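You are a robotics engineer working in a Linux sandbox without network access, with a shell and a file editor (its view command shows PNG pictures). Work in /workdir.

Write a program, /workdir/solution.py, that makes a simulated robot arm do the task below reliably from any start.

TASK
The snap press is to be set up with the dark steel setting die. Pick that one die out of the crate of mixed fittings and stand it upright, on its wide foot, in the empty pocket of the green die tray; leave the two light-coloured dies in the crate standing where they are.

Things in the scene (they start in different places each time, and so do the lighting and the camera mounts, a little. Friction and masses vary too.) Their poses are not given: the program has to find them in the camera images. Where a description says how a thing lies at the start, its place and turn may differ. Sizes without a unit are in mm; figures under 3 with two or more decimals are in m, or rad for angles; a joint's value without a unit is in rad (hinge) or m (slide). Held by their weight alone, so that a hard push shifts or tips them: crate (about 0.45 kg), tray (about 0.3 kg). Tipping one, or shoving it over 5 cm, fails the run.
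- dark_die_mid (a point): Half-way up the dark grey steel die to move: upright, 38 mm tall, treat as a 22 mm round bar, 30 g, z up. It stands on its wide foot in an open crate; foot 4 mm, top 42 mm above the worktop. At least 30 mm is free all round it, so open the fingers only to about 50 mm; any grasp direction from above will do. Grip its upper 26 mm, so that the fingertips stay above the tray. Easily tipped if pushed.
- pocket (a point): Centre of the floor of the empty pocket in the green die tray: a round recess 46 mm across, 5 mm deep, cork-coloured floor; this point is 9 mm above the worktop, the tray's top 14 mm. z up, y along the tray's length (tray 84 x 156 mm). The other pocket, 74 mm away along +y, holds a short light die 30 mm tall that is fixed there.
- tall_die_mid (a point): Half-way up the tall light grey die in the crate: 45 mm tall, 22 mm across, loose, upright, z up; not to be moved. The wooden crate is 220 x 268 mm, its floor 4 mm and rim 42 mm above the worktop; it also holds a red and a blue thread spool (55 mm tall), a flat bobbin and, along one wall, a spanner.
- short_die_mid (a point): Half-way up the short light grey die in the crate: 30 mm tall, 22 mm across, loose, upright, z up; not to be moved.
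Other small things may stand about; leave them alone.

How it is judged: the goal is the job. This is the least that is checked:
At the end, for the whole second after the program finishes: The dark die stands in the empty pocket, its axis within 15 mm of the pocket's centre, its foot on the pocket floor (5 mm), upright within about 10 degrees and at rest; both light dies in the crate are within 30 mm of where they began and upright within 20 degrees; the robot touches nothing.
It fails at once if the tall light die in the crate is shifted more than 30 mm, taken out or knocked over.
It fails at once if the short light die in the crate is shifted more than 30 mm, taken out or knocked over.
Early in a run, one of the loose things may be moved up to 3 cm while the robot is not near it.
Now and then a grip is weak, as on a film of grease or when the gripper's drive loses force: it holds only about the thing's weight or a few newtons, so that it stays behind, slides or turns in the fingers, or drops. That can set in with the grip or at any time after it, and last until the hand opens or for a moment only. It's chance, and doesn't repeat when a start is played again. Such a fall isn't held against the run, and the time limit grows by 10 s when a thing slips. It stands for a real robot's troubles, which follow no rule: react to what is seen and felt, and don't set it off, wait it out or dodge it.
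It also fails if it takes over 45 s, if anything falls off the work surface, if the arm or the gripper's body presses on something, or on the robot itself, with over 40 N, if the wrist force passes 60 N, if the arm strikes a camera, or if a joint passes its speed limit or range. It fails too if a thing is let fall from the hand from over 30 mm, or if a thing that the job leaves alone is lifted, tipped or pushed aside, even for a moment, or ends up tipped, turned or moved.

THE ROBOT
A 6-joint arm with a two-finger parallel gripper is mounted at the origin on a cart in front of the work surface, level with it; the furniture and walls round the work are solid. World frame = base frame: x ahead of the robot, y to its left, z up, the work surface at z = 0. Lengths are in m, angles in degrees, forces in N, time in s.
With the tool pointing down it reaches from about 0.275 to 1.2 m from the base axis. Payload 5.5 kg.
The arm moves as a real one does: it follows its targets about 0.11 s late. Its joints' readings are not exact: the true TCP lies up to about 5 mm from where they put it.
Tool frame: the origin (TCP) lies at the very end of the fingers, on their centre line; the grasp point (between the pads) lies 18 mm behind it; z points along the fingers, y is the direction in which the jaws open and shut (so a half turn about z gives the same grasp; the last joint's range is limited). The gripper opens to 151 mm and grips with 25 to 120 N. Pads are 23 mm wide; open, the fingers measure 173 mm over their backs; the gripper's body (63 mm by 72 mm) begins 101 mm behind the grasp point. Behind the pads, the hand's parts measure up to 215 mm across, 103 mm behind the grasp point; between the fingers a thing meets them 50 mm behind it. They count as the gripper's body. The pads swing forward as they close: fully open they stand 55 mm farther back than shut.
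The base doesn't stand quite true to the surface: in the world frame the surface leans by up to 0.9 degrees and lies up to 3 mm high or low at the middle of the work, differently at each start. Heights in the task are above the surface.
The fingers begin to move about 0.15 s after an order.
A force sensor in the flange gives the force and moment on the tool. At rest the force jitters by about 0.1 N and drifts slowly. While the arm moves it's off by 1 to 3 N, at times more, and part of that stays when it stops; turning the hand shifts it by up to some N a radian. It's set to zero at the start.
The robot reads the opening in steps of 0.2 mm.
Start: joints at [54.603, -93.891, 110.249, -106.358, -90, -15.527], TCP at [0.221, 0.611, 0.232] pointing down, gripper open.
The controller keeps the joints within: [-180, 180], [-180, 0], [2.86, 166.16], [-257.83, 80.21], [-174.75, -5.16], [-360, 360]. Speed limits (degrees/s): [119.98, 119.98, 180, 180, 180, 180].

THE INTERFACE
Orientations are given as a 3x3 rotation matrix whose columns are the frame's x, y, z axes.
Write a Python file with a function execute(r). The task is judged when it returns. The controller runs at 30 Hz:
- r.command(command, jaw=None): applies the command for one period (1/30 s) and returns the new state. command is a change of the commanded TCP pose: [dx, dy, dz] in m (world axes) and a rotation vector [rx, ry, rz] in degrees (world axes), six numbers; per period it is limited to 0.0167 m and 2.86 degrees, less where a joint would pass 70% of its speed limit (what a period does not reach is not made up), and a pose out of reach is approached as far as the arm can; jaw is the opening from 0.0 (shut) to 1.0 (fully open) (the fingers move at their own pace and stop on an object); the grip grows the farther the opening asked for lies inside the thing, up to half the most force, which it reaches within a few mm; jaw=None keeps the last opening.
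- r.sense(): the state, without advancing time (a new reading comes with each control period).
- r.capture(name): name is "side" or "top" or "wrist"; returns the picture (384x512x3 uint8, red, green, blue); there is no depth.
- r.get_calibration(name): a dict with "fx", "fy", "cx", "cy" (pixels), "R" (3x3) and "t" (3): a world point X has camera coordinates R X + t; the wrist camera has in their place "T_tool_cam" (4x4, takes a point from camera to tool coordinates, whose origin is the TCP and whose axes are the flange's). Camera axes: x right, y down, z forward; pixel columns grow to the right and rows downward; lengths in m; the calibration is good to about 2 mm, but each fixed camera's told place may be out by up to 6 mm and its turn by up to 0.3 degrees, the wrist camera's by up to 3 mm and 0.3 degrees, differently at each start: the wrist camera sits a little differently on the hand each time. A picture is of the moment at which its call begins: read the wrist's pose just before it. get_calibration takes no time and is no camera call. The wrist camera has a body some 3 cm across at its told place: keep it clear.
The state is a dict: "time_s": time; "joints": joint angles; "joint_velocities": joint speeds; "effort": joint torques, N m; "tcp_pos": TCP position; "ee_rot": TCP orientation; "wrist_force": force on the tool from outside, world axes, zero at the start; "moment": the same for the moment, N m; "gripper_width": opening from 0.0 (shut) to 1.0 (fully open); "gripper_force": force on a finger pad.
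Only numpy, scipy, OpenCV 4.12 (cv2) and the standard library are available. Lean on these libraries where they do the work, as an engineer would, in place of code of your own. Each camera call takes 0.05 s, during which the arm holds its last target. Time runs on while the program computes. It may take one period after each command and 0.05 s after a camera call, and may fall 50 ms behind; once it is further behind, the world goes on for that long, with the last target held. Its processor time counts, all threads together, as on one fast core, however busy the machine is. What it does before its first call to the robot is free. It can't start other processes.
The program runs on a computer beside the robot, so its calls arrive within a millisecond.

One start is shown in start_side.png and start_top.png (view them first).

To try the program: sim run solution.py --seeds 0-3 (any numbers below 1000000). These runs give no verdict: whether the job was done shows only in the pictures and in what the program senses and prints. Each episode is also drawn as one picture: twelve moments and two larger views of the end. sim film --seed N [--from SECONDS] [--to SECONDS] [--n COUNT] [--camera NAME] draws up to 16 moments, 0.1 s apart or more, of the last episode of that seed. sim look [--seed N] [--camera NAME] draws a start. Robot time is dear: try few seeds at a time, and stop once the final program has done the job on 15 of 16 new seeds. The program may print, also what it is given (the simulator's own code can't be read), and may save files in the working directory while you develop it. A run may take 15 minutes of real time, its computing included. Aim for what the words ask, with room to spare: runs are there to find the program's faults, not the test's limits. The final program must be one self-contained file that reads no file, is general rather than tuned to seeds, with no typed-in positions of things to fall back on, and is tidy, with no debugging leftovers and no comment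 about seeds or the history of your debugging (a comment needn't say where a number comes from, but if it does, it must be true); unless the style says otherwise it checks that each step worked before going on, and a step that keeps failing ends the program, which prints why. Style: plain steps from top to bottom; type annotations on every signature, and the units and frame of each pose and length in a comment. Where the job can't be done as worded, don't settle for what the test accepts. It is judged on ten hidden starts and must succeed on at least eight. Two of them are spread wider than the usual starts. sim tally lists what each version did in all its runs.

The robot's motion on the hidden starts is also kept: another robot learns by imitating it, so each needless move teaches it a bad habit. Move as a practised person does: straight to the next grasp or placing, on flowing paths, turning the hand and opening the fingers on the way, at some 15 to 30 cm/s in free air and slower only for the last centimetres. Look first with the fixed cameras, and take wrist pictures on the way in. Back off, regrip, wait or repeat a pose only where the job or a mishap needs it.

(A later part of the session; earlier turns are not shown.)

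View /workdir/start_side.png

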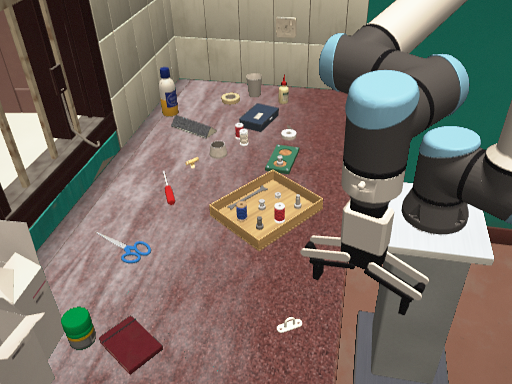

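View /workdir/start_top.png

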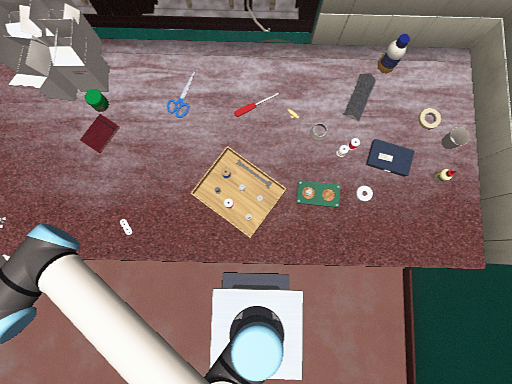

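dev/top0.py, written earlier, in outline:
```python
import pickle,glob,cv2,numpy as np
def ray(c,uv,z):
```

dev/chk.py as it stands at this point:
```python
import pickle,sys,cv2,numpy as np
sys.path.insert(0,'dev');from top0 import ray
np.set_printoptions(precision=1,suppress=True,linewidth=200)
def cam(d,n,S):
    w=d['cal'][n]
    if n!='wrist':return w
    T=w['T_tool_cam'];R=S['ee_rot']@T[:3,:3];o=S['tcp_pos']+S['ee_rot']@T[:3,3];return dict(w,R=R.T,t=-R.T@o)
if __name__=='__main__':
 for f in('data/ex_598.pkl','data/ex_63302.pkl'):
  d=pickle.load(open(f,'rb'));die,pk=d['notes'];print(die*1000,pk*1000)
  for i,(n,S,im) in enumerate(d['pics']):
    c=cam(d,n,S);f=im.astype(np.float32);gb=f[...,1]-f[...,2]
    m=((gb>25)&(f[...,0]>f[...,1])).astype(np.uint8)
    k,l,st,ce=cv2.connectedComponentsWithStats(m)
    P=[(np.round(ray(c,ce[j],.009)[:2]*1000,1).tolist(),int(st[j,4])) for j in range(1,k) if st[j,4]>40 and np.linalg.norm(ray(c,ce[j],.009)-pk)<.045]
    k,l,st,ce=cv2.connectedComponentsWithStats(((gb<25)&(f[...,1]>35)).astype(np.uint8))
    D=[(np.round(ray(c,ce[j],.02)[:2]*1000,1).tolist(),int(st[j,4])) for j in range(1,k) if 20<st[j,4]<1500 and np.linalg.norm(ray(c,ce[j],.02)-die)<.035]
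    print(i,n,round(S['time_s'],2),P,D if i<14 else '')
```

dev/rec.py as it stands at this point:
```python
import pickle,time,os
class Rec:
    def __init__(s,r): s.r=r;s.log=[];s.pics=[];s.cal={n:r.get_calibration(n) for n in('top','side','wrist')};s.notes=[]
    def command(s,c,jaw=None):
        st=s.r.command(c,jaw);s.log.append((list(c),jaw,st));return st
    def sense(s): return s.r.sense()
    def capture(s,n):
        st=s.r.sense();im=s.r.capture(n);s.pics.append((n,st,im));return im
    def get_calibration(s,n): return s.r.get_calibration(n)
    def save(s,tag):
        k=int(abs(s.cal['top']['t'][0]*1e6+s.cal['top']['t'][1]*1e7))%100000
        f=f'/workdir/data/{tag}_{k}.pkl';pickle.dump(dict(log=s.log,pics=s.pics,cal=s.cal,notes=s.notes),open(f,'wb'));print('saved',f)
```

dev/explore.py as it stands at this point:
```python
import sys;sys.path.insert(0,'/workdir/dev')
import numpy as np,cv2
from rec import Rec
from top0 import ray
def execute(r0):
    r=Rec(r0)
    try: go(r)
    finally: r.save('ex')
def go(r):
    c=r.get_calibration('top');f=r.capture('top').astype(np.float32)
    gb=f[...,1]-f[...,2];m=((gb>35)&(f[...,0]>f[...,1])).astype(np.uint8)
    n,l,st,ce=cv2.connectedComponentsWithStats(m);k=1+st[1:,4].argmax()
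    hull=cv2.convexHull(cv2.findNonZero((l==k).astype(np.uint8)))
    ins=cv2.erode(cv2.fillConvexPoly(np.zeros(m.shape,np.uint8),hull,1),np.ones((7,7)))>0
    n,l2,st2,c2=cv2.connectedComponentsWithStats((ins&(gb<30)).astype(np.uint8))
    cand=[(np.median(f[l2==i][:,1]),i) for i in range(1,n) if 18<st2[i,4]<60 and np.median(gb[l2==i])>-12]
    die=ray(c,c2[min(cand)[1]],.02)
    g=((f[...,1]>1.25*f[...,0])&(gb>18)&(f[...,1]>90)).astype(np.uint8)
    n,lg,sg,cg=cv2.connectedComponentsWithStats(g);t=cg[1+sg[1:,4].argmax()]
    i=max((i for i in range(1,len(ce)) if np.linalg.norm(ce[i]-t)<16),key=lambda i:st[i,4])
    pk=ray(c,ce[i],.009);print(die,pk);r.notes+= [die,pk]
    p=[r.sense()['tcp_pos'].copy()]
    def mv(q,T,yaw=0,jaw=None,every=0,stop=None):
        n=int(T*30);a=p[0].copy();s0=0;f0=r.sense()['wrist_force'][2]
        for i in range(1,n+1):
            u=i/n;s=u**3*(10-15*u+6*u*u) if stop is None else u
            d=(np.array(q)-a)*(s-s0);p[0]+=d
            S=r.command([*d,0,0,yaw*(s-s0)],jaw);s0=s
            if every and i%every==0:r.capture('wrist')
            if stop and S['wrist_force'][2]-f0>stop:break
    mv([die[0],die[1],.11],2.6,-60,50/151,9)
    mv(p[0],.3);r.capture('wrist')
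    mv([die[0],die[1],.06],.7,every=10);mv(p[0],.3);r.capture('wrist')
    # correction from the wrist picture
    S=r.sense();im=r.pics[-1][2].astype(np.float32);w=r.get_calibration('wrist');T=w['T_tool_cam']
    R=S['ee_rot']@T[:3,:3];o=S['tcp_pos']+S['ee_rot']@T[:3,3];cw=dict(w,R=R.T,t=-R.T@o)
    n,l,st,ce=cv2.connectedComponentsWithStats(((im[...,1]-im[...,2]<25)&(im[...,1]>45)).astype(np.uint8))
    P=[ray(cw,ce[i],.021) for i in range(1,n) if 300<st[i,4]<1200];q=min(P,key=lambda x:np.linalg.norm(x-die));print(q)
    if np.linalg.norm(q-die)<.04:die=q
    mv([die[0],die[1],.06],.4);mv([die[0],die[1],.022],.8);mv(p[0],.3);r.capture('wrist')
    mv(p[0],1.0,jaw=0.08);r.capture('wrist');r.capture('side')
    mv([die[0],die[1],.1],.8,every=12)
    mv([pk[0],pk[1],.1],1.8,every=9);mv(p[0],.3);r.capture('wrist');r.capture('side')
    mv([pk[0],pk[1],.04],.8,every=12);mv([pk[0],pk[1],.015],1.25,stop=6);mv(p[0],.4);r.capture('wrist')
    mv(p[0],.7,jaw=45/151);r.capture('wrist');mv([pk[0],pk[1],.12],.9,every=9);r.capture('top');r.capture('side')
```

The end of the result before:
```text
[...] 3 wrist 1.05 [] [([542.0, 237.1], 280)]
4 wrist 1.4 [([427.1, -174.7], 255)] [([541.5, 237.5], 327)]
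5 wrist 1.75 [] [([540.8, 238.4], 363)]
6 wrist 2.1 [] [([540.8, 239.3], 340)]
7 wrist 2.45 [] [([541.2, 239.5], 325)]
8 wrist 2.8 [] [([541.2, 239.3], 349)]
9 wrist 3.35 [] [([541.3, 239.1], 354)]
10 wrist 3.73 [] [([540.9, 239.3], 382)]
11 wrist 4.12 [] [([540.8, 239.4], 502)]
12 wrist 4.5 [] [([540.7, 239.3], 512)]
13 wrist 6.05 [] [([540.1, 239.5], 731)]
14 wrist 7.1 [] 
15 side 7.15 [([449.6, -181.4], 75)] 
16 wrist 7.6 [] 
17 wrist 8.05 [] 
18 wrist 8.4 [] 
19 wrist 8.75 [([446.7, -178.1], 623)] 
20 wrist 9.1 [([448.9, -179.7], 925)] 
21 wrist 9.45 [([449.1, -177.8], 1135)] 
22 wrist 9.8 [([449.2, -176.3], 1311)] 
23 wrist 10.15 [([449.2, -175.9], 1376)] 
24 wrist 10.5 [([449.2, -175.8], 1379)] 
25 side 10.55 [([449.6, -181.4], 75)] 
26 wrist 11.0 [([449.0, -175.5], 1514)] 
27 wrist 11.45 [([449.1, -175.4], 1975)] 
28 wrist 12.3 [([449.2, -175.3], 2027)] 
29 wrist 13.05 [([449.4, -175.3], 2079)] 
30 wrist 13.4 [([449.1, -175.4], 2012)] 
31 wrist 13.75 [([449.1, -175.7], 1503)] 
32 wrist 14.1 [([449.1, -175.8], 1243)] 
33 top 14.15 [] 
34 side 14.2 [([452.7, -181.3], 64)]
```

```bash
cd /workdir; cat > dev/prof.py <<'E'
import pickle,sys,cv2,glob,numpy as np
sys.path.insert(0,'dev');from top0 import ray;from chk import cam
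from scipy.optimize import minimize
for f in sorted(glob.glob('data/snap*')):
    d=pickle.load(open(f,'rb'));print(np.median(d['wrist'][300:320,280:330].reshape(-1,3),0),np.median(d['wrist'][330:370,130:200].reshape(-1,3),0),end=' | ')
print()
th=np.linspace(0,2*np.pi,24,endpoint=False)
def sil(c,p,prof,o):
    m=np.zeros((320,320),np.uint8)
    for r,a,b in prof:
        P=np.vstack([np.c_[r*np.cos(th),r*np.sin(th),th*0+h] for h in(a,b)])/1000+p/1000
        q=P@c['R'].T+c['t'];uv=q[:,:2]/q[:,2:]*c['fx']+[c['cx'],c['cy']]
        cv2.fillConvexPoly(m,cv2.convexHull(np.round(((uv-o+.5)*4-.5)*16).astype(np.int32)),255,8,4)
    return cv2.resize(m,(80,80),interpolation=cv2.INTER_AREA)/255
out=[]
for f,p0,idx in(('data/ex_598.pkl',[473,88,4],(3,4,5,6,8,12,13)),('data/ex_63302.pkl',[541,239,4],(3,4,5,6,8,12,13))):
    d=pickle.load(open(f,'rb'));V=[]
    for i in idx:
        n,S,im=d['pics'][i];c=cam(d,n,S);q=c['R']@((np.array(p0)+[0,0,18])/1000)+c['t'];o=np.round(q[:2]/q[2]*c['fx']+[c['cx'],c['cy']]-40).astype(int)
        P=cv2.copyMakeBorder(im,50,50,50,50,cv2.BORDER_REPLICATE)[o[1]+50:o[1]+130,o[0]+50:o[0]+130].astype(float)
        rb=P[...,0]-P[...,2];w=np.median(rb);lo=np.median(rb[36:44,36:44]);V.append((c,o,np.clip(1-2*(rb-lo)/(w-lo),-1,1),P))
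    def prof(x):return[(x[0],0,x[1]),(x[2],x[1],x[3]),(x[4],x[3],38)]
    x0=np.r_[p0,11,10,6.5,30,7.5]
    cost=lambda x:-sum((sil(c,x[:3],prof(x[3:]),o)*e).sum() for c,o,e,_ in V)
    R=minimize(cost,x0,method='Nelder-Mead',options=dict(initial_simplex=np.vstack([x0,x0+np.eye(8)*2]),maxfev=900));print(R.x.round(1))
    for c,o,e,P in V:
        r2=minimize(lambda x:-(sil(c,np.r_[x,R.x[2]],prof(R.x[3:]),o)*e).sum(),R.x[:2],method='Nelder-Mead',options=dict(initial_simplex=np.vstack([R.x[:2],R.x[:2]+np.eye(2)])))
        m=sil(c,np.r_[r2.x,R.x[2]],prof(R.x[3:]),o)>.99
        print('  ',(r2.x-R.x[:2]).round(1),'die',np.percentile(P[m],[10,50,85],axis=0).round().tolist(),'wood',np.median(P.reshape(-1,3),0))
    for i in(0,14,19,21,23,30):
        im=d['pics'][i or 32][2].astype(np.float32);im=cv2.GaussianBlur(im,(0,0),.8)
        red=(im[...,0]-im[...,1])/(im[...,1]+10);yel=(im[...,1]-im[...,2])/(im[...,1]+10)
        out.append(np.clip(np.dstack([128+red*600,im[...,1],128+yel*500]),0,255) if 0 else np.dstack([np.clip(1-np.maximum(abs(red)/.2,abs(yel)/.35),0,1)*255]*3))
cv2.imwrite('pics/sheet.png',np.vstack([np.hstack(out[i:i+3]) for i in range(0,12,3)]).astype(np.uint8))
E
python3 dev/prof.py
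```

View /workdir/pics/sheet.png

```text
[164. 166. 163.] [19. 20. 21.] | [129. 134. 132.] [16. 17. 19.] | [122. 121. 116.] [17. 16. 18.] | [111. 114. 111.] [17. 17. 18.] | [109. 109. 106.] [15. 16. 16.] | [131. 133. 130.] [24. 25. 24.] | [128. 130. 132.] [17. 17. 19.] | [105. 107. 105.] [14. 14. 15.] | [136. 138. 137.] [22. 22. 23.] | [117. 116. 110.] [16. 16. 17.] | [120. 121. 115.] [15. 16. 16.] | [203. 204. 202.] [23. 24. 26.] | 
[475.   88.4  10.6  10.7  10.9   6.1  24.6   7.2]
   [0.9 1.5] die [[57.0, 59.0, 58.0], [81.0, 82.0, 79.0], [125.0, 126.0, 123.0]] wood [203. 167. 127.]
   [0.9 1.4] die [[58.0, 58.0, 59.0], [86.0, 88.0, 85.0], [125.0, 125.0, 122.0]] wood [209. 171. 128.]
   [0.4 0.7] die [[53.0, 56.0, 55.0], [90.0, 91.0, 86.0], [115.0, 116.0, 113.0]] wood [195. 159. 119.]
   [-0.1  0.3] die [[54.0, 55.0, 53.0], [96.0, 97.0, 95.0], [109.0, 110.0, 107.0]] wood [185. 151. 113.]
   [-0.4 -0.2] die [[54.0, 54.0, 52.0], [97.0, 98.0, 95.0], [108.0, 109.0, 107.0]] wood [181. 148. 111.]
   [-0.5 -0.1] die [[45.0, 45.0, 44.0], [92.0, 92.0, 90.0], [103.0, 104.0, 102.0]] wood [173. 141. 105.]
   [-0.5 -0.1] die [[41.0, 42.0, 41.0], [87.0, 89.0, 86.0], [100.0, 101.0, 98.0]] wood [167. 136. 102.]
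[540.7 239.3   6.2  10.7  11.    6.3  30.7   6.8]
   [ 0.2 -0.7] die [[111.0, 87.0, 70.0], [126.0, 104.0, 88.0], [167.0, 154.0, 138.0]] wood [247. 224. 157.]
   [ 0.  -0.3] die [[112.0, 89.0, 70.0], [132.0, 112.0, 95.0], [165.0, 152.0, 136.0]] wood [245. 222. 155.]
   [-0.1 -0.1] die [[101.0, 85.0, 66.0], [132.0, 119.0, 104.0], [152.0, 144.0, 130.0]] wood [237. 209. 145.]
   [ 0. -0.] die [[94.0, 82.0, 66.0], [132.0, 123.0, 109.0], [140.0, 133.0, 124.0]] wood [227. 195. 135.]
   [ 0.1 -0.1] die [[90.0, 82.0, 68.0], [119.0, 114.0, 102.0], [125.0, 121.0, 110.0]] wood [214. 179. 123.]
   [-0.  0.] die [[77.0, 69.0, 58.0], [111.0, 107.0, 96.0], [117.0, 114.0, 104.0]] wood [205. 171. 117.]
   [0.  0.2] die [[63.0, 58.0, 50.0], [102.0, 99.0, 91.0], [110.0, 108.0, 100.0]] wood [197. 165. 112.]
```

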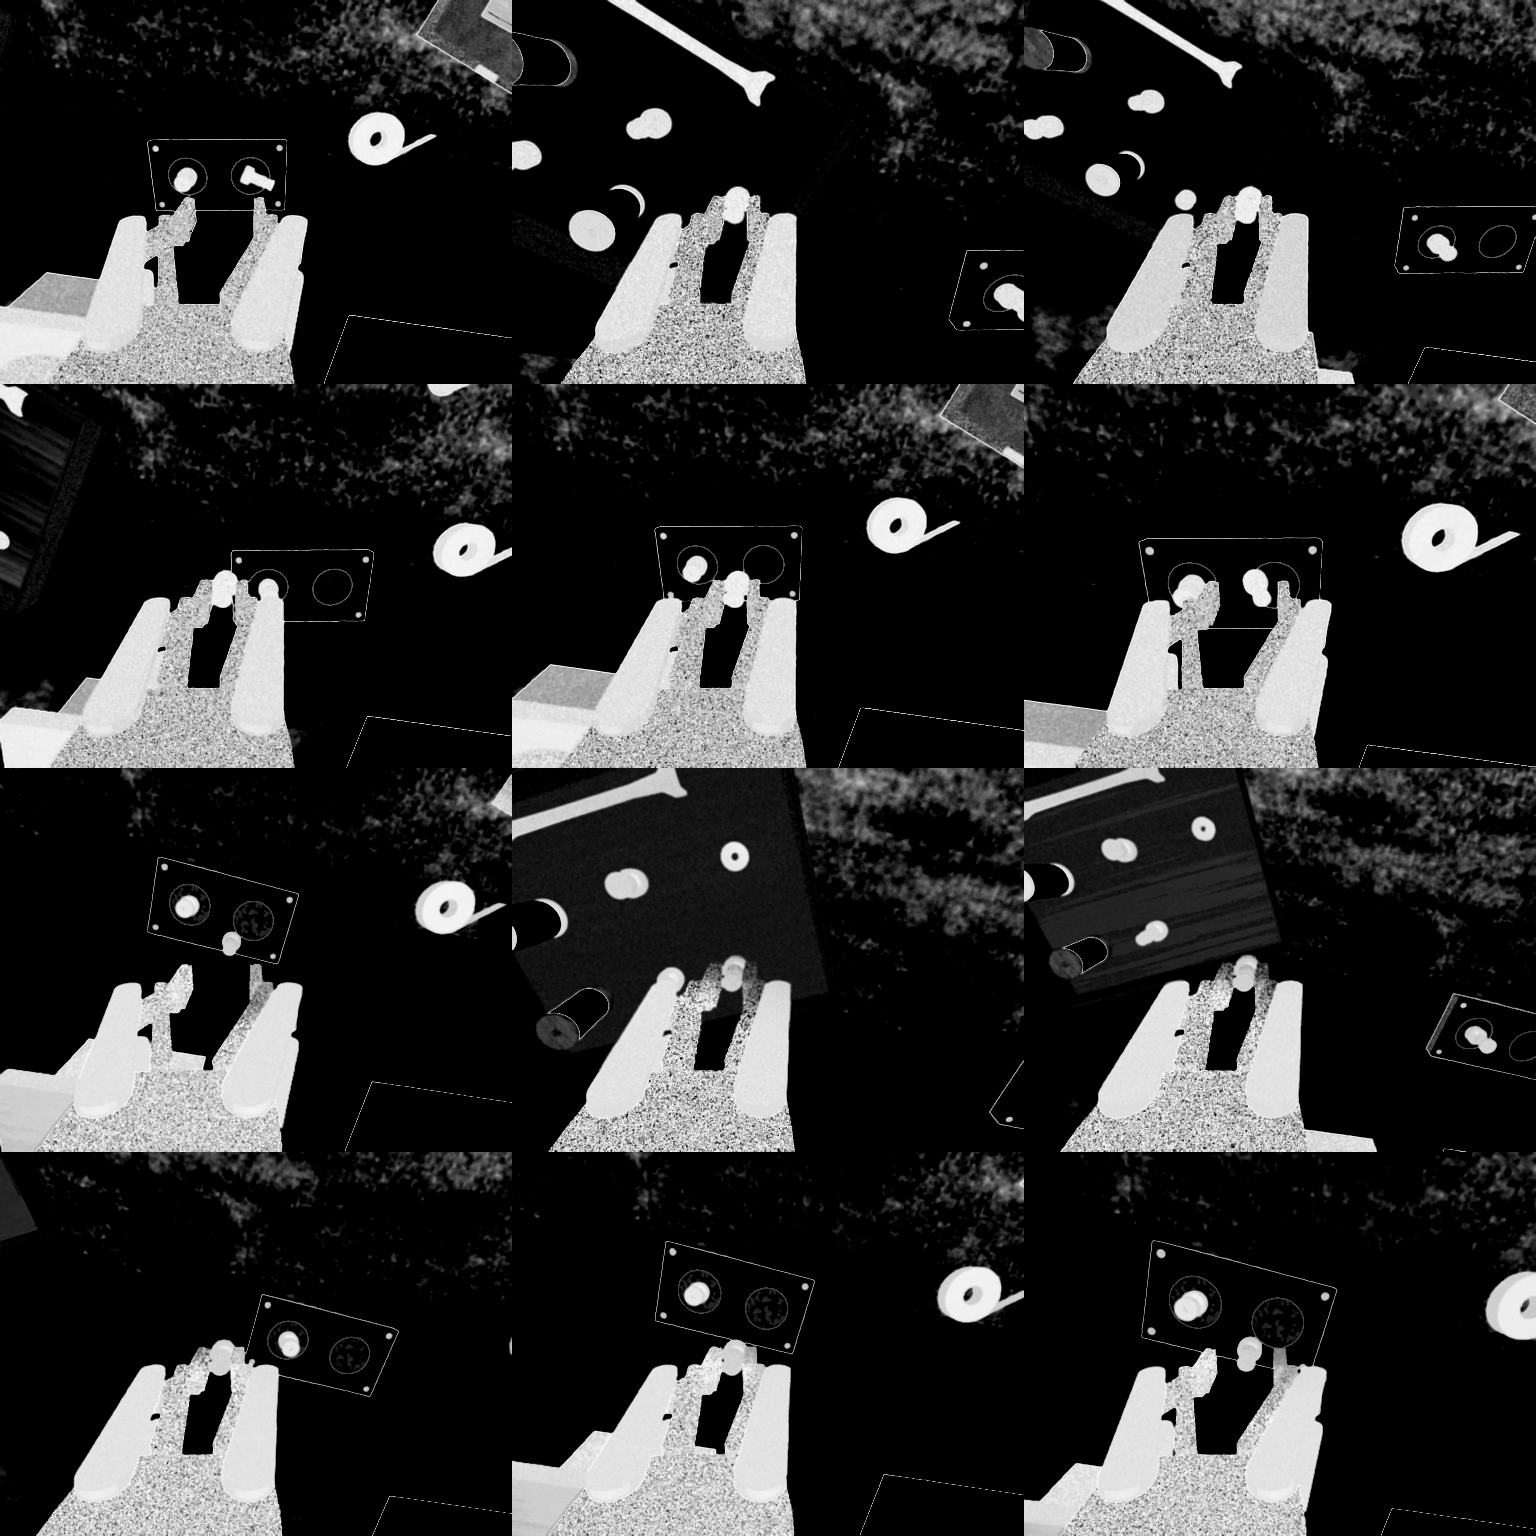

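```bash
cd /workdir; cat > solution.py <<'E'
"""Take the dark setting die out of the crate and stand it in the empty pocket of the green tray.

Lengths are in m and angles in degrees. Points, directions and hand poses are in the world (base)
frame unless a comment names another; pixels are (column, row).
"""
from dataclasses import dataclass
from typing import Any, Callable, Iterator

import cv2
import numpy as np
from scipy.optimize import least_squares, minimize
from scipy.spatial.transform import Rotation

cv2.setNumThreads(1)

UP = np.array([0.0, 0.0, 1.0])
PERIOD = 1 / 30  # s

# The things: m; heights are above the worktop.
DIE_HEIGHT, DIE_RADIUS = 0.038, 0.011
DIE_STEPS = ((0.011, -0.019, -0.008), (0.006, -0.008, 0.010), (0.007, 0.010, 0.019))  # radius, from, to; die frame
CRATE_FLOOR, CRATE_AREA = 0.004, 0.220 * 0.268  # m, m^2
POCKET_FLOOR, TRAY_TOP, POCKET_RADIUS, TRAY_AREA = 0.009, 0.014, 0.023, 0.084 * 0.156  # m, m, m, m^2
SHIFT = 0.050  # m: how far a thing may be from where the top camera first saw it

# The hand: m.
FULL_OPENING, OPENING, SQUEEZE = 0.151, 0.048, 0.008  # jaw openings
HELD_WIDTH = 0.015  # narrower than this, the jaws are empty
FINGER_THICKNESS = 0.011
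GRIP_DEPTH = 0.022  # fingertips below the die's top
CARRY_HEIGHT = 0.072  # the carried die's foot above the worktop

# The motion.
SPEED, CREEP = 0.28, 0.015  # m/s
ACCELERATION = 0.7  # m/s^2
TURN_SPEED = 50.0  # degrees/s, mean over a turn
CORNER = 0.040  # m: a corner is rounded from this far before it
TOUCH = 4.0  # N

ATTEMPTS = 4


class StepFailed(Exception):
    """A step did not work; the message says why."""


def unit(vector: np.ndarray) -> np.ndarray:
    return vector / np.linalg.norm(vector)


def heading(angle: float) -> np.ndarray:
    """The level unit vector `angle` degrees from world x."""
    return np.array([np.cos(np.radians(angle)), np.sin(np.radians(angle)), 0.0])


def bearing(vector: np.ndarray) -> float:
    """Degrees from world x to the level part of `vector`."""
    return float(np.degrees(np.arctan2(vector[1], vector[0])))


def pointing_down(yaw: float) -> Rotation:
    """Tool orientation (world) with the fingers down and the camera's side `yaw` degrees from world x."""
    return Rotation.from_euler("xz", [180.0, yaw], degrees=True)


# ---------------------------------------------------------------- seeing

@dataclass
class Die:
    centre: np.ndarray  # m, half-way up its axis; world frame, or tool frame while it is held
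    axis: np.ndarray  # unit vector from foot to head, same frame


class View:
    """One picture, with the pose of the camera (and of the hand) that took it."""

    def __init__(self, r: Any, name: str) -> None:
        calibration, state = r.get_calibration(name), r.sense()
        self.image = r.capture(name)
        self.tcp, self.tool = np.array(state["tcp_pos"]), np.array(state["ee_rot"])  # m, world
        self.focal = np.array([calibration["fx"], calibration["fy"]])
        self.middle = np.array([calibration["cx"], calibration["cy"]])
        if name == "wrist":
            mount = np.array(calibration["T_tool_cam"])
            self.axes = self.tool @ mount[:3, :3]  # camera axes, world
            self.eye = self.tcp + self.tool @ mount[:3, 3]  # m, world
        else:
            self.axes = np.array(calibration["R"]).T
            self.eye = -self.axes @ np.array(calibration["t"])

    def pixels(self, points: np.ndarray) -> np.ndarray:
        local = (points - self.eye) @ self.axes
        return local[..., :2] / local[..., 2:] * self.focal + self.middle

    def points(self, pixels: np.ndarray, z: float) -> np.ndarray:
        """Where the rays through `pixels` reach the height z (m, world)."""
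        flat = (pixels - self.middle) / self.focal
        rays = np.concatenate([flat, np.ones_like(flat[..., :1])], axis=-1) @ self.axes.T
        return self.eye + rays * (z - self.eye[2]) / rays[..., 2:]

    def scale(self, point: np.ndarray) -> float:
        """Metres per pixel at `point` (m, world)."""
        return float((point - self.eye) @ self.axes[:, 2] / self.focal[0])

    def patch(self, point: np.ndarray, reach: float) -> tuple[np.ndarray, np.ndarray]:
        """The picture within `reach` (m) of `point` (m, world), black beyond its edge, and its corner pixel."""
        half = int(np.clip(reach / self.scale(point), 8, 256))
        corner = np.round(self.pixels(point)) - half
        shift = np.array([[1.0, 0.0, -corner[0]], [0.0, 1.0, -corner[1]]])
        return cv2.warpAffine(self.image, shift, (2 * half, 2 * half)).astype(np.float32), corner


class Track:
    """A fixed point's place (m, world), triangulated from the rays along which it has been seen."""

    def __init__(self, guess: np.ndarray) -> None:
        self.guess, self.point = guess, guess
        self.rays: list[tuple[np.ndarray, np.ndarray]] = []  # camera's place, point seen

    def add(self, eye: np.ndarray, seen: np.ndarray) -> None:
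        if np.linalg.norm(seen - self.point) > 0.012:  # it has been moved: the earlier rays are void
            self.rays = []
        self.rays.append((eye, seen))
        height_weight = 0.03  # of the expected height, against 1 for each ray
        normal, target = height_weight * np.outer(UP, UP), height_weight * self.guess[2] * UP
        for start, end in self.rays:
            across = np.eye(3) - np.outer(unit(end - start), unit(end - start))
            normal, target = normal + across, target + across @ end
        z = np.linalg.solve(normal, target)[2]
        self.point = eye + (seen - eye) * (z - eye[2]) / (seen[2] - eye[2])  # the nearest view fixes x and y


def is_wood(image: np.ndarray) -> np.ndarray:
    """Mask of wood and cork."""
    red, green, blue = cv2.split(image)
    return (red > green) & (green - blue > 0.17 * (green + 30))


def is_green(image: np.ndarray) -> np.ndarray:
    red, green, blue = cv2.split(image)
    return (green > 1.2 * red + 5) & (green > 1.1 * blue)


def greyness(image: np.ndarray) -> np.ndarray:
    """+1 on colourless pixels, down to -1 on wood, cork, the reddish worktop, green and blue."""
    red, green, blue = cv2.split(cv2.GaussianBlur(image, (3, 3), 0.6))
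    tints = [(green - blue) / 0.16, (red + blue - 2 * green) / 0.10, (green - red) / 0.14, (blue - green) / 0.12]
    return np.clip(3 * (1 - np.maximum.reduce(tints) / (green + 30)), -1, 1)


def blobs(mask: np.ndarray, least: float) -> list[np.ndarray]:
    """The outlines (pixels) of the mask's parts that enclose at least `least` pixels."""
    outlines, _ = cv2.findContours(mask.astype(np.uint8), cv2.RETR_EXTERNAL, cv2.CHAIN_APPROX_NONE)
    return [outline[:, 0] for outline in outlines if cv2.contourArea(outline) >= least]


def filled(shape: tuple[int, ...], outline: np.ndarray) -> np.ndarray:
    return cv2.fillPoly(np.zeros(shape[:2], np.uint8), [outline], 1) > 0


def find_box(top: View, mask: np.ndarray, area: float, name: str) -> np.ndarray:
    """The outline (pixels) of the part of the mask that is a rectangle of `area` m^2 on the worktop."""
    def misfit(hull: np.ndarray) -> float:
        corners = top.points(hull, TRAY_TOP)[:, :2].astype(np.float32)
        sides = cv2.minAreaRect(corners)[1]
        return abs(np.log(cv2.contourArea(corners) / area)) + abs(np.log(sides[0] * sides[1] / area))

    hulls = [cv2.convexHull(outline)[:, 0] for outline in blobs(mask, 200)]
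    if not hulls or min(map(misfit, hulls)) > 0.6:
        raise StepFailed(f"the top camera does not show the {name}")
    return min(hulls, key=misfit)


def survey_crate(top: View) -> tuple[np.ndarray, float]:
    """The dark die's centre (m, world), and the hand's yaw that leaves the open fingers most room."""
    image = top.image.astype(np.float32)
    red, green, blue = cv2.split(image)
    wood = (red > green) & (green - blue > 30)
    crate = filled(image.shape, find_box(top, wood, CRATE_AREA, "crate"))
    inside = cv2.erode(crate.astype(np.uint8), np.ones((5, 5))) > 0
    floor_colour = np.median(image[inside], axis=0)

    candidates = []
    for outline in blobs(inside & ~wood, 8):
        thing = filled(image.shape, outline)
        centre = top.points(np.argwhere(thing).mean(axis=0)[::-1], CRATE_FLOOR + DIE_HEIGHT / 2)
        sides = np.array(cv2.minAreaRect(outline)[1]) * top.scale(centre)  # m
        shade = np.median(green[thing]) / floor_colour[1]
        if sides.min() > 0.011 and sides.max() < 0.034 and np.median((blue - green)[thing]) < 15 and shade < 0.88:
            candidates.append((shade, centre, thing))
    if not candidates:
        raise StepFailed("the top camera shows no dark die in the crate")
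    _, centre, thing = min(candidates, key=lambda candidate: candidate[0])

    free = inside & wood & (green > 0.85 * floor_colour[1]) | (cv2.dilate(thing.astype(np.uint8), np.ones((5, 5))) > 0)
    room = cv2.distanceTransform(free.astype(np.uint8), cv2.DIST_L2, 5) * top.scale(centre)  # m

    def merit(yaw: float) -> float:
        fingers = centre + np.outer([-1, 1], heading(yaw + 90)) * (OPENING / 2 + FINGER_THICKNESS)
        least = min(cv2.getRectSubPix(room, (1, 1), tuple(pixel))[0, 0] for pixel in top.pixels(fingers))
        return min(least, 0.030) - 0.00005 * abs(yaw - bearing(centre) - 15)

    return centre, max(bearing(centre) + np.arange(-65.0, 50.0, 5.0), key=merit)


def survey_tray(top: View) -> tuple[np.ndarray, float]:
    """The centre of the empty pocket's floor (m, world), and the bearing from there along the tray."""
    image = top.image.astype(np.float32)
    outline = find_box(top, is_green(image), TRAY_AREA, "tray")
    corks = [filled(image.shape, cork) & is_wood(image) for cork in blobs(filled(image.shape, outline) & is_wood(image), 30)]
    if not corks:
        raise StepFailed("the top camera shows no pocket in the tray")
    pocket = top.points(np.argwhere(max(corks, key=np.sum)).mean(axis=0)[::-1], POCKET_FLOOR)
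    middle = top.points(np.array(cv2.minAreaRect(outline)[0]), TRAY_TOP)
    return pocket, bearing(middle - pocket)


def sight_pocket(view: View, pocket: Track) -> None:
    """If the view shows most of the empty pocket's edge, fit a circle to it and add that to the track."""
    image, corner = view.patch(pocket.point, SHIFT + 1.5 * POCKET_RADIUS)
    cork = is_wood(image)
    by_green = cv2.dilate(is_green(image).astype(np.uint8), np.ones((5, 5))) > 0
    rise = (TRAY_TOP - POCKET_FLOOR) / 2  # the edge seen is half rim, half floor
    for outline in blobs(cork, 200):
        edge = view.points(outline[by_green[outline[:, 1], outline[:, 0]]] + corner, pocket.point[2] + rise)
        if len(edge) < 40:
            continue
        fit = least_squares(lambda c: np.linalg.norm(edge[:, :2] - c[:2], axis=1) - c[2],
                            [*edge.mean(axis=0)[:2], POCKET_RADIUS], max_nfev=10)
        centre = np.array([*fit.x[:2], edge[0, 2]])
        sectors = np.unique(np.arctan2(*(edge - centre).T[:2]) // (np.pi / 12))
        round_enough = len(sectors) >= 15 and abs(fit.x[2] - POCKET_RADIUS) < 0.004 and fit.fun.std() < 0.002
        middle = tuple(view.pixels(centre) - corner)
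        if round_enough and cv2.getRectSubPix(cork.astype(np.float32), (5, 5), middle).mean() > 0.8:
            pocket.add(view.eye - rise * UP, centre - rise * UP)
            return


class DieFinder:
    """Matches the die's silhouette to the grey pixels in a part of one wrist picture."""

    ZOOM = 3
    ROUND = np.array([heading(angle)[:2] for angle in range(0, 360, 24)])

    def __init__(self, view: View, near: np.ndarray, reach: float, shade: float) -> None:
        """Look within `reach` (m) of `near` (m, world) for a die whose lit faces are about `shade` bright."""
        self.view, self.near, self.reach, self.shade = view, near, reach, shade
        image, self.corner = view.patch(near, reach + DIE_HEIGHT)
        self.green = image[..., 1]
        self.evidence = greyness(image)
        self.evidence[self.green < 0.3 * shade] = 0  # the black fingers may hide anything

    def silhouette(self, die: Die) -> tuple[np.ndarray, tuple[float, float]]:
        """How much of each pixel the die covers in a window round it, and the window's middle in the patch."""
        side = unit(np.cross(die.axis, [0.6, 0.48, 0.64]))
        ring = self.ROUND @ np.array([side, np.cross(die.axis, side)])
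        middle = np.round(self.view.pixels(die.centre))
        half = int(0.028 / self.view.scale(self.near))
        canvas = np.zeros(((2 * half + 1) * self.ZOOM,) * 2, np.uint8)
        for radius, low, high in DIE_STEPS:
            rims = die.centre + np.vstack([radius * ring + low * die.axis, radius * ring + high * die.axis])
            corners = (self.view.pixels(rims) - middle + half + 0.5) * self.ZOOM - 0.5
            cv2.fillConvexPoly(canvas, cv2.convexHull((corners * 16).astype(np.int32)), 255, shift=4)
        cover = cv2.resize(canvas, (2 * half + 1,) * 2, interpolation=cv2.INTER_AREA) / 255
        return cover, tuple(middle - self.corner)

    def overlap(self, die: Die) -> float:
        cover, middle = self.silhouette(die)
        return float(np.sum(cover * cv2.getRectSubPix(self.evidence, cover.shape, middle)))

    def fit(self, pose: Callable[[np.ndarray], Die], steps: list[float]) -> Die:
        """The best of the poses round pose(0); `steps` are the first steps in its parameters."""
        simplex = np.vstack([np.zeros(len(steps)), np.eye(len(steps))])
        best = minimize(lambda x: -self.overlap(pose(x * steps)), simplex[0], method="Nelder-Mead",
                        options={"initial_simplex": simplex, "xatol": 0.1, "fatol": 2.0, "maxfev": 25 * len(steps)})
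        return pose(best.x * steps)

    def quality(self, die: Die) -> tuple[float, float]:
        """How grey the silhouette is inside, and how grey just outside, both from -1 to 1."""
        cover, middle = self.silhouette(die)
        evidence = cv2.getRectSubPix(self.evidence, cover.shape, middle)
        border = (cv2.dilate(cover, np.ones((7, 7))) > 0.5) & (cover < 0.1)
        return float(evidence[cover > 0.5].mean()), float(evidence[border].mean())

    def spots(self) -> list[np.ndarray]:
        """The centres (m, world) of the grey parts that have about the die's size and shade, nearest first."""
        scale = self.view.scale(self.near)
        grey = cv2.morphologyEx((self.evidence > 0.1).astype(np.uint8), cv2.MORPH_OPEN, np.ones((5, 5)))
        found = []
        for outline in blobs(grey, (0.014 / scale) ** 2):
            thing = filled(grey.shape, outline)
            centre = self.view.points(np.argwhere(thing).mean(axis=0)[::-1] + self.corner, self.near[2])
            small = max(cv2.minAreaRect(outline)[1]) * self.view.scale(centre) < 0.065
            dark = 0.5 < np.percentile(self.green[thing], 85) / self.shade < 1.35
            if small and dark and np.linalg.norm(centre - self.near) < self.reach:
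                found.append(centre)
        return sorted(found, key=lambda centre: np.linalg.norm(centre - self.near))

    def standing(self) -> Die | None:
        for spot in self.spots():
            die = self.fit(lambda x: Die(spot + [x[0], x[1], 0], UP), [0.002, 0.002])
            inside, outside = self.quality(die)
            print("   standing", die.centre.round(4), round(inside, 2), round(outside, 2))
            if inside > 0.6 and outside < -0.4:
                return die
        return None

    def held(self, grip: Die) -> Die | None:
        """The die in the fingers (tool frame), which may have slid or turned since it was at `grip`."""
        view = self.view

        def in_world(die: Die) -> Die:
            return Die(view.tcp + view.tool @ die.centre, view.tool @ die.axis)

        def slipped(x: np.ndarray) -> Die:
            turn = Rotation.from_rotvec([0.0, x[2], 0.0], degrees=True)
            return in_world(Die(grip.centre + [0, x[0], x[1]], turn.apply(grip.axis)))

        die = self.fit(slipped, [0.002, 0.004, 4.0])
        local = Die((die.centre - view.tcp) @ view.tool, die.axis @ view.tool)
        print("   held", (local.centre * 1000).round(1), local.axis.round(2), np.round(self.quality(die), 2))
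        return local if self.quality(die)[0] > 0.4 else None


# ---------------------------------------------------------------- moving

def rounded_path(points: list[np.ndarray]) -> np.ndarray:
    """Points 1 mm apart (m, world) along the line through `points`, with its corners rounded."""
    dense = [points[0]]
    u = np.linspace(0, 1, 60)[:, None]
    for before, corner, after in zip(points, points[1:], points[2:]):
        back, on = dense[-1] - corner, after - corner
        share = 1.0 if after is points[-1] else 0.5
        enter = corner + back * min(1.0, CORNER / (np.linalg.norm(back) + 1e-9))
        leave = corner + on * min(share, CORNER / (np.linalg.norm(on) + 1e-9))
        dense.extend((1 - u) ** 2 * enter + 2 * u * (1 - u) * corner + u ** 2 * leave)
    line = np.array(dense + [points[-1]])
    along = np.concatenate([[0], np.cumsum(np.linalg.norm(np.diff(line, axis=0), axis=1))])
    marks = np.linspace(0, along[-1], int(along[-1] / 0.001) + 3)
    return np.column_stack([np.interp(marks, along, column) for column in line.T])


class Hand:
    """Keeps the commanded TCP pose and moves it along smooth paths."""

    def __init__(self, r: Any) -> None:
        self.r = r
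        state = r.sense()
        self.position = np.array(state["tcp_pos"])  # m, world
        self.rotation = Rotation.from_matrix(state["ee_rot"])  # world
        self.opening = state["gripper_width"] * FULL_OPENING  # m, as ordered
        self.correction = np.zeros(3)  # m, world: by how much the current path should be shifted

    def width(self) -> float:
        """The measured opening, m."""
        return self.r.sense()["gripper_width"] * FULL_OPENING

    def push(self) -> float:
        """The upward force on the tool, N."""
        return self.r.sense()["wrist_force"][2]

    def step(self, position: np.ndarray, rotation: Rotation) -> None:
        turn = (rotation * self.rotation.inv()).as_rotvec(degrees=True)
        self.r.command([*(position - self.position), *turn], self.opening / FULL_OPENING)
        self.position, self.rotation = position, rotation

    def wait(self, seconds: float, done: Callable[[], bool] = lambda: False) -> bool:
        for _ in range(round(seconds / PERIOD)):
            if done():
                return True
            self.step(self.position, self.rotation)
        return done()

    def glide(self, points: list[np.ndarray], rotation: Rotation, end_speed: float = 0.0) -> Iterator[float]:
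        """Pass through `points` (m, world), turning to `rotation`; yields the way left (m) each period."""
        path = rounded_path([self.position, *points])
        pace = np.linalg.norm(path[1] - path[0]) + 1e-9
        along = pace * np.arange(len(path))
        first = self.rotation
        turn = (rotation * first.inv()).as_rotvec(degrees=True)
        turn_way = max(along[-1] - 0.08, 0.6 * along[-1])  # the turn is over before the last stretch

        bend = np.linalg.norm(np.gradient(np.gradient(path, pace, axis=0), pace, axis=0), axis=1)
        limit = np.minimum(SPEED, np.sqrt(1.5 * ACCELERATION / (bend + 1e-9)))
        limit[along < turn_way] = np.minimum(limit, TURN_SPEED * turn_way / (np.linalg.norm(turn) + 1e-9))[along < turn_way]
        limit[0], limit[-1] = 0.0, end_speed
        gain = np.where(along > along[-1] - 0.03, 0.5, 1.0) * 2 * ACCELERATION * pace
        rising, falling = np.cumsum(gain), np.cumsum(gain[::-1])[::-1] - gain
        rising = rising - gain[0]
        speed = np.sqrt(np.minimum(rising + np.minimum.accumulate(limit ** 2 - rising),
                                   falling + np.minimum.accumulate((limit ** 2 - falling)[::-1])[::-1]).clip(0))
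        times = np.concatenate([[0], np.cumsum(2 * pace / (speed[1:] + speed[:-1]))])

        self.correction = np.zeros(3)
        eased, shift = np.zeros(3), np.zeros(3)
        for now in np.linspace(0, times[-1], int(np.ceil(times[-1] / PERIOD)) + 1)[1:]:
            way = np.interp(now, times, along)
            eased += 0.35 * (self.correction - eased)
            shift += 0.35 * (eased - shift)
            u = min(way / turn_way, 1.0)
            self.step(np.array([np.interp(way, along, column) for column in path.T]) + shift,
                      Rotation.from_rotvec(turn * u * u * (3 - 2 * u), degrees=True) * first)
            yield along[-1] - way

    def move(self, points: list[np.ndarray], rotation: Rotation) -> None:
        for _ in self.glide(points, rotation):
            pass


def due(marks: list[float], left: float) -> bool:
    """True once for each of the falling `marks` that `left` passes; strikes the marks out."""
    passed = bool(marks) and left <= marks[0]
    while marks and left <= marks[0]:
        marks.pop(0)
    return passed


# ---------------------------------------------------------------- the job

def execute(r: Any) -> None:
    hand = Hand(r)
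    top = View(r, "top")
    centre, yaw = survey_crate(top)
    floor, _ = survey_tray(top)
    print("top", centre.round(4), yaw, floor.round(4))
    die, pocket = Track(centre), Track(floor)
    rotation = pointing_down(yaw)
    hand.opening = OPENING
    grasp = centre + (DIE_HEIGHT / 2 - GRIP_DEPTH) * UP
    marks = [0.30, 0.21, 0.13, 0.07]
    for left in hand.glide([grasp + 0.09 * UP, grasp], rotation):
        if due(marks, left):
            view = View(r, "wrist")
            image, _ = view.patch(centre, SHIFT)
            shade = 0.72 * np.median(image[is_wood(image), 1])
            seen = DieFinder(view, np.array([*centre[:2], die.point[2]]), SHIFT, shade).standing()
            if seen:
                die.add(view.eye, seen.centre)
                hand.correction = die.point - centre
            print(round(r.sense()["time_s"], 2), "die", die.point.round(4), shade)
    hand.opening = SQUEEZE
    hand.wait(1.0, lambda: r.sense()["gripper_force"] > 30)
    grip = Die(rotation.inv().apply(die.point - hand.position), rotation.inv().apply(UP))
    print("grip", (grip.centre * 1000).round(1))
    above = hand.position[2] - (die.point[2] - DIE_HEIGHT / 2)
    surface = die.point[2] - centre[2]
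    place = floor + (surface + DIE_HEIGHT / 2) * UP - rotation.apply(grip.centre)
    level = surface + CARRY_HEIGHT + above
    marks = [0.9, 0.25, 0.17, 0.10, 0.05]
    lift = np.array([*hand.position[:2], level])
    for left in hand.glide([lift, np.array([*place[:2], level]), place + 0.006 * UP], rotation, CREEP):
        if due(marks, left):
            view = View(r, "wrist")
            sight_pocket(view, pocket)
            DieFinder(view, view.tcp + view.tool @ grip.centre, 0.01, shade).held(grip)
            if pocket.rays:
                hand.correction = pocket.point - floor - surface * UP
            print(round(r.sense()["time_s"], 2), "pocket", pocket.point.round(4), len(pocket.rays))
    base = hand.push()
    for _ in range(60):
        hand.step(hand.position - CREEP * PERIOD * UP, rotation)
        if hand.push() - base > TOUCH:
            break
    print("touch", (r.sense()["tcp_pos"] - place - hand.correction).round(4))
    hand.opening = OPENING
    hand.step(np.array([*hand.position[:2], r.sense()["tcp_pos"][2]]), rotation)
    hand.wait(0.6, lambda: hand.width() > 0.038)
    hand.move([hand.position + 0.07 * UP], rotation)
    view = View(r, "wrist")
    seen = DieFinder(view, pocket.point + DIE_HEIGHT / 2 * UP, 0.03, shade).standing()
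    print("end", seen and (seen.centre - pocket.point).round(4))
E
cat > dev/run.py <<'E'
import sys,importlib;sys.path.insert(0,'/workdir/dev');sys.path.insert(0,'/workdir')
from rec import Rec
import solution
def execute(r0):
    r=Rec(r0)
    try: solution.execute(r)
    finally: r.save('run')
E
cat > dev/toptest.py <<'E'
import sys,glob,pickle,time;sys.path.insert(0,'/workdir');import solution as s,numpy as np
class F:
    def __init__(q,d):q.d=d
    def get_calibration(q,n):return q.d['c_'+n]
    def sense(q):return q.d['s']
    def capture(q,n):return q.d[n]
for f in sorted(glob.glob('data/snap*')):
    v=s.View(F(pickle.load(open(f,'rb'))),'top');t=time.process_time();print(s.survey_crate(v),s.survey_tray(v),round(time.process_time()-t,3))
E
python3 dev/toptest.py && sim run dev/run.py --seeds 0-2
```

```text
(array([0.57094127, 0.31059632, 0.023     ]), np.float64(28.546521721267556)) (array([ 0.5518926 , -0.24924975,  0.009     ]), 71.03032254533916) 0.014
(array([0.4752025 , 0.09237213, 0.023     ]), np.float64(36.000246161656804)) (array([ 0.43708067, -0.23469123,  0.009     ]), 101.10892362074894) 0.013
(array([0.53270922, 0.24534672, 0.023     ]), np.float64(54.729098352415555)) (array([ 0.42427003, -0.15555978,  0.009     ]), 87.51568326077131) 0.009
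(array([0.46021529, 0.24603231, 0.023     ]), np.float64(73.12907797853592)) (array([ 0.44152904, -0.18565037,  0.009     ]), 76.02922028606424) 0.013
(array([0.60877228, 0.12127518, 0.023     ]), np.float64(56.266552841427426)) (array([ 0.52226534, -0.24364974,  0.009     ]), 71.64481664127806) 0.013
(array([0.56698088, 0.24709917, 0.023     ]), np.float64(68.54832811336493)) (array([ 0.43324982, -0.13345245,  0.009     ]), 75.8799211222912) 0.015
(array([0.55053242, 0.26565455, 0.023     ]), np.float64(-14.240778373269677)) (array([ 0.43482534, -0.29304015,  0.009     ]), 83.12607782799257) 0.016
(array([0.53325914, 0.34840761, 0.023     ]), np.float64(18.158800389407894)) (array([ 0.49840735, -0.11023142,  0.009     ]), 106.47408240056522) 0.01
(array([0.5943716 , 0.24245372, 0.023     ]), np.float64(32.19133627335033)) (array([ 0.64659614, -0.12962133,  0.009     ]), 110.85337968507683) 0.013
(array([0.40265943, 0.18880051, 0.023     ]), np.float64(-29.87887780399346)) (array([ 0.51088658, -0.2551516 ,  0.009     ]), 85.29571244504861) 0.01
(array([0.58423746, 0.20987262, 0.023     ]), np.float64(54.75955011412111)) (array([ 0.4854701 , -0.23729521,  0.009     ]), 105.89466579056952) 0.012
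(array([0.47989795, 0.18338523, 0.023     ]), np.float64(35.913546671521615)) (array([ 0.52741998, -0.19398075,  0.009     ]), 75.72672656849838) 0.01
seed 0: ran (9.28 s)
  peaks (forces smoothed over 0.04 s; joint_speed as a share of its limit): {'wrist_N': 22.76, 'joint_speed': 0.37}
  printed:
    top [0.4752 0.0924 0.023 ] 36.000246161656804 [ 0.4371 -0.2347  0.009 ]
       standing [0.4761 0.0838 0.023 ] 0.96 -0.9
    1.63 die [0.4761 0.0838 0.023 ] 113.04
       standing [0.4747 0.0847 0.023 ] 0.99 -0.88
    2.02 die [0.4749 0.0861 0.0258] 108.72
       standing [0.474  0.0865 0.0258] 0.98 -0.87
    2.33 die [0.4743 0.087  0.0275] 105.12
       standing [0.4739 0.0873 0.0275] 0.97 -0.87
    2.65 die [0.4741 0.0875 0.0284] 103.68001
    grip [ 0. -0. -3.]
       held [ 0.  -0.2 -2.7] [-0.01  0.   -1.  ] [ 0.91 -0.44]
    3.7 pocket [ 0.4371 -0.2347  0.009 ] 0
       held [ 0.   0.2 -3.1] [ 0.  0. -1.] [ 0.96 -0.68]
    4.62 pocket [ 0.4353 -0.2601  0.009 ] 1
       held [ 0.   0.1 -2.9] [-0.01  0.   -1.  ] [ 0.97 -0.68]
    4.97 pocket [ 0.4354 -0.2577  0.0109] 2
       held [ 0.   0.3 -2.7] [-0.  0. -1.] [ 0.96 -0.68]
    5.25 pocket [ 0.4354 -0.2577  0.0109] 2
       held [ 0.   0.2 -2.8] [ 0.  0. -1.] [ 0.96 -0.7 ]
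    5.53 pocket [ 0.4354 -0.2577  0.0109] 2
    touch [ 0.0001 -0.0001 -0.0049]
       standing [ 0.4354 -0.2586  0.0299] 0.98 -0.92
    end [-0.     -0.0008  0.019 ]
    saved /workdir/data/run_598.pkl
seed 1: ran (9.08 s)
  peaks (forces smoothed over 0.04 s; joint_speed as a share of its limit): {'wrist_N': 24.34, 'joint_speed': 0.34}
  printed:
    top [0.5327 0.2453 0.023 ] 54.729098352415555 [ 0.4243 -0.1556  0.009 ]
    1.3 die [0.5327 0.2453 0.023 ] 150.48001
       standing [0.5404 0.2361 0.023 ] 0.55 -1.0
    1.68 die [0.5327 0.2453 0.023 ] 137.52
       standing [0.5397 0.2362 0.023 ] 0.68 -1.0
    2.0 die [0.5397 0.2362 0.023 ] 130.32
       standing [0.5391 0.237  0.023 ] 0.8 -1.0
    2.32 die [0.5395 0.2375 0.0249] 124.560005
    grip [ 0. -0. -3.]
       held [ 0.  -2.7 -2.5] [ 0.04  0.   -1.  ] [ 0.87 -0.54]
    3.37 pocket [ 0.4243 -0.1556  0.009 ] 0
       held [ 0.  -2.5 -2.3] [ 0.01  0.   -1.  ] [ 0.93 -0.65]
    4.58 pocket [ 0.4483 -0.1807  0.009 ] 1
       held [ 0.  -2.5 -2.3] [ 0.02  0.   -1.  ] [ 0.94 -0.62]
    4.93 pocket [ 0.4483 -0.1807  0.009 ] 1
       held [ 0.  -4.3  5. ] [-0.21  0.   -0.98] [ 0.92 -0.47]
    5.22 pocket [ 0.4483 -0.1807  0.009 ] 1
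       held [ 0.  -2.5 -2.1] [ 0.03  0.   -1.  ] [ 0.93 -0.67]
    5.5 pocket [ 0.4483 -0.1807  0.009 ] 1
    touch [ 0.0005 -0.0004 -0.002 ]
       standing [ 0.4457 -0.1808  0.028 ] 0.9 -1.0
    end [-0.0026 -0.0001  0.019 ]
    saved /workdir/data/run_63302.pkl
seed 2: ran (10.98 s)
  peaks (forces smoothed over 0.04 s; joint_speed as a share of its limit): {'wrist_N': 15.2, 'joint_speed': 0.24}
  printed:
    top [0.5709 0.3106 0.023 ] 28.546521721267556 [ 0.5519 -0.2492  0.009 ]
       standing [0.5719 0.2999 0.023 ] 0.9 -1.0
    1.23 die [0.5719 0.2999 0.023 ] 140.40001
       standing [0.5701 0.3015 0.023 ] 0.93 -0.99
    1.62 die [0.5698 0.3033 0.0274] 126.72
       standing [0.5693 0.3036 0.0274] 0.91 -1.0
    1.93 die [0.5695 0.3039 0.0291] 119.520004
       standing [0.5694 0.3045 0.0291] 0.92 -1.0
    2.25 die [0.5696 0.3046 0.0299] 115.200005
    grip [ 0. -0. -3.]
       held [ 0.   0.7 -3.2] [ 0.02  0.   -1.  ] [ 0.8  -0.51]
    3.3 pocket [ 0.5519 -0.2492  0.009 ] 0
       held [   0.    24.4 -136.3] [ 0.91 -0.   -0.42] [ 0.78 -0.27]
    5.05 pocket [ 0.5614 -0.2473  0.009 ] 1
       held [   0.    24.1 -183.8] [0.61 0.   0.79] [ 0.66 -0.5 ]
    5.37 pocket [ 0.5617 -0.2466  0.0096] 2
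       held [  0.   28.  -61.2] [ 0.46  0.   -0.89] [0.98 0.5 ]
    5.68 pocket [ 0.5615 -0.2471  0.0092] 3
       held [  0.   29.4 -53.4] [ 0.77  0.   -0.64] [0.97 0.18]
    5.97 pocket [ 0.5619 -0.2468  0.0094] 4
    touch [ 0.     0.    -0.019]
    end None
    saved /workdir/data/run_30677.pkl
seed 0 drawn, picture: /workdir/pics/film_17_0.png
seed 1 drawn, picture: /workdir/pics/film_17_1.png
seed 2 drawn, picture: /workdir/pics/film_17_2.png
3 run
```

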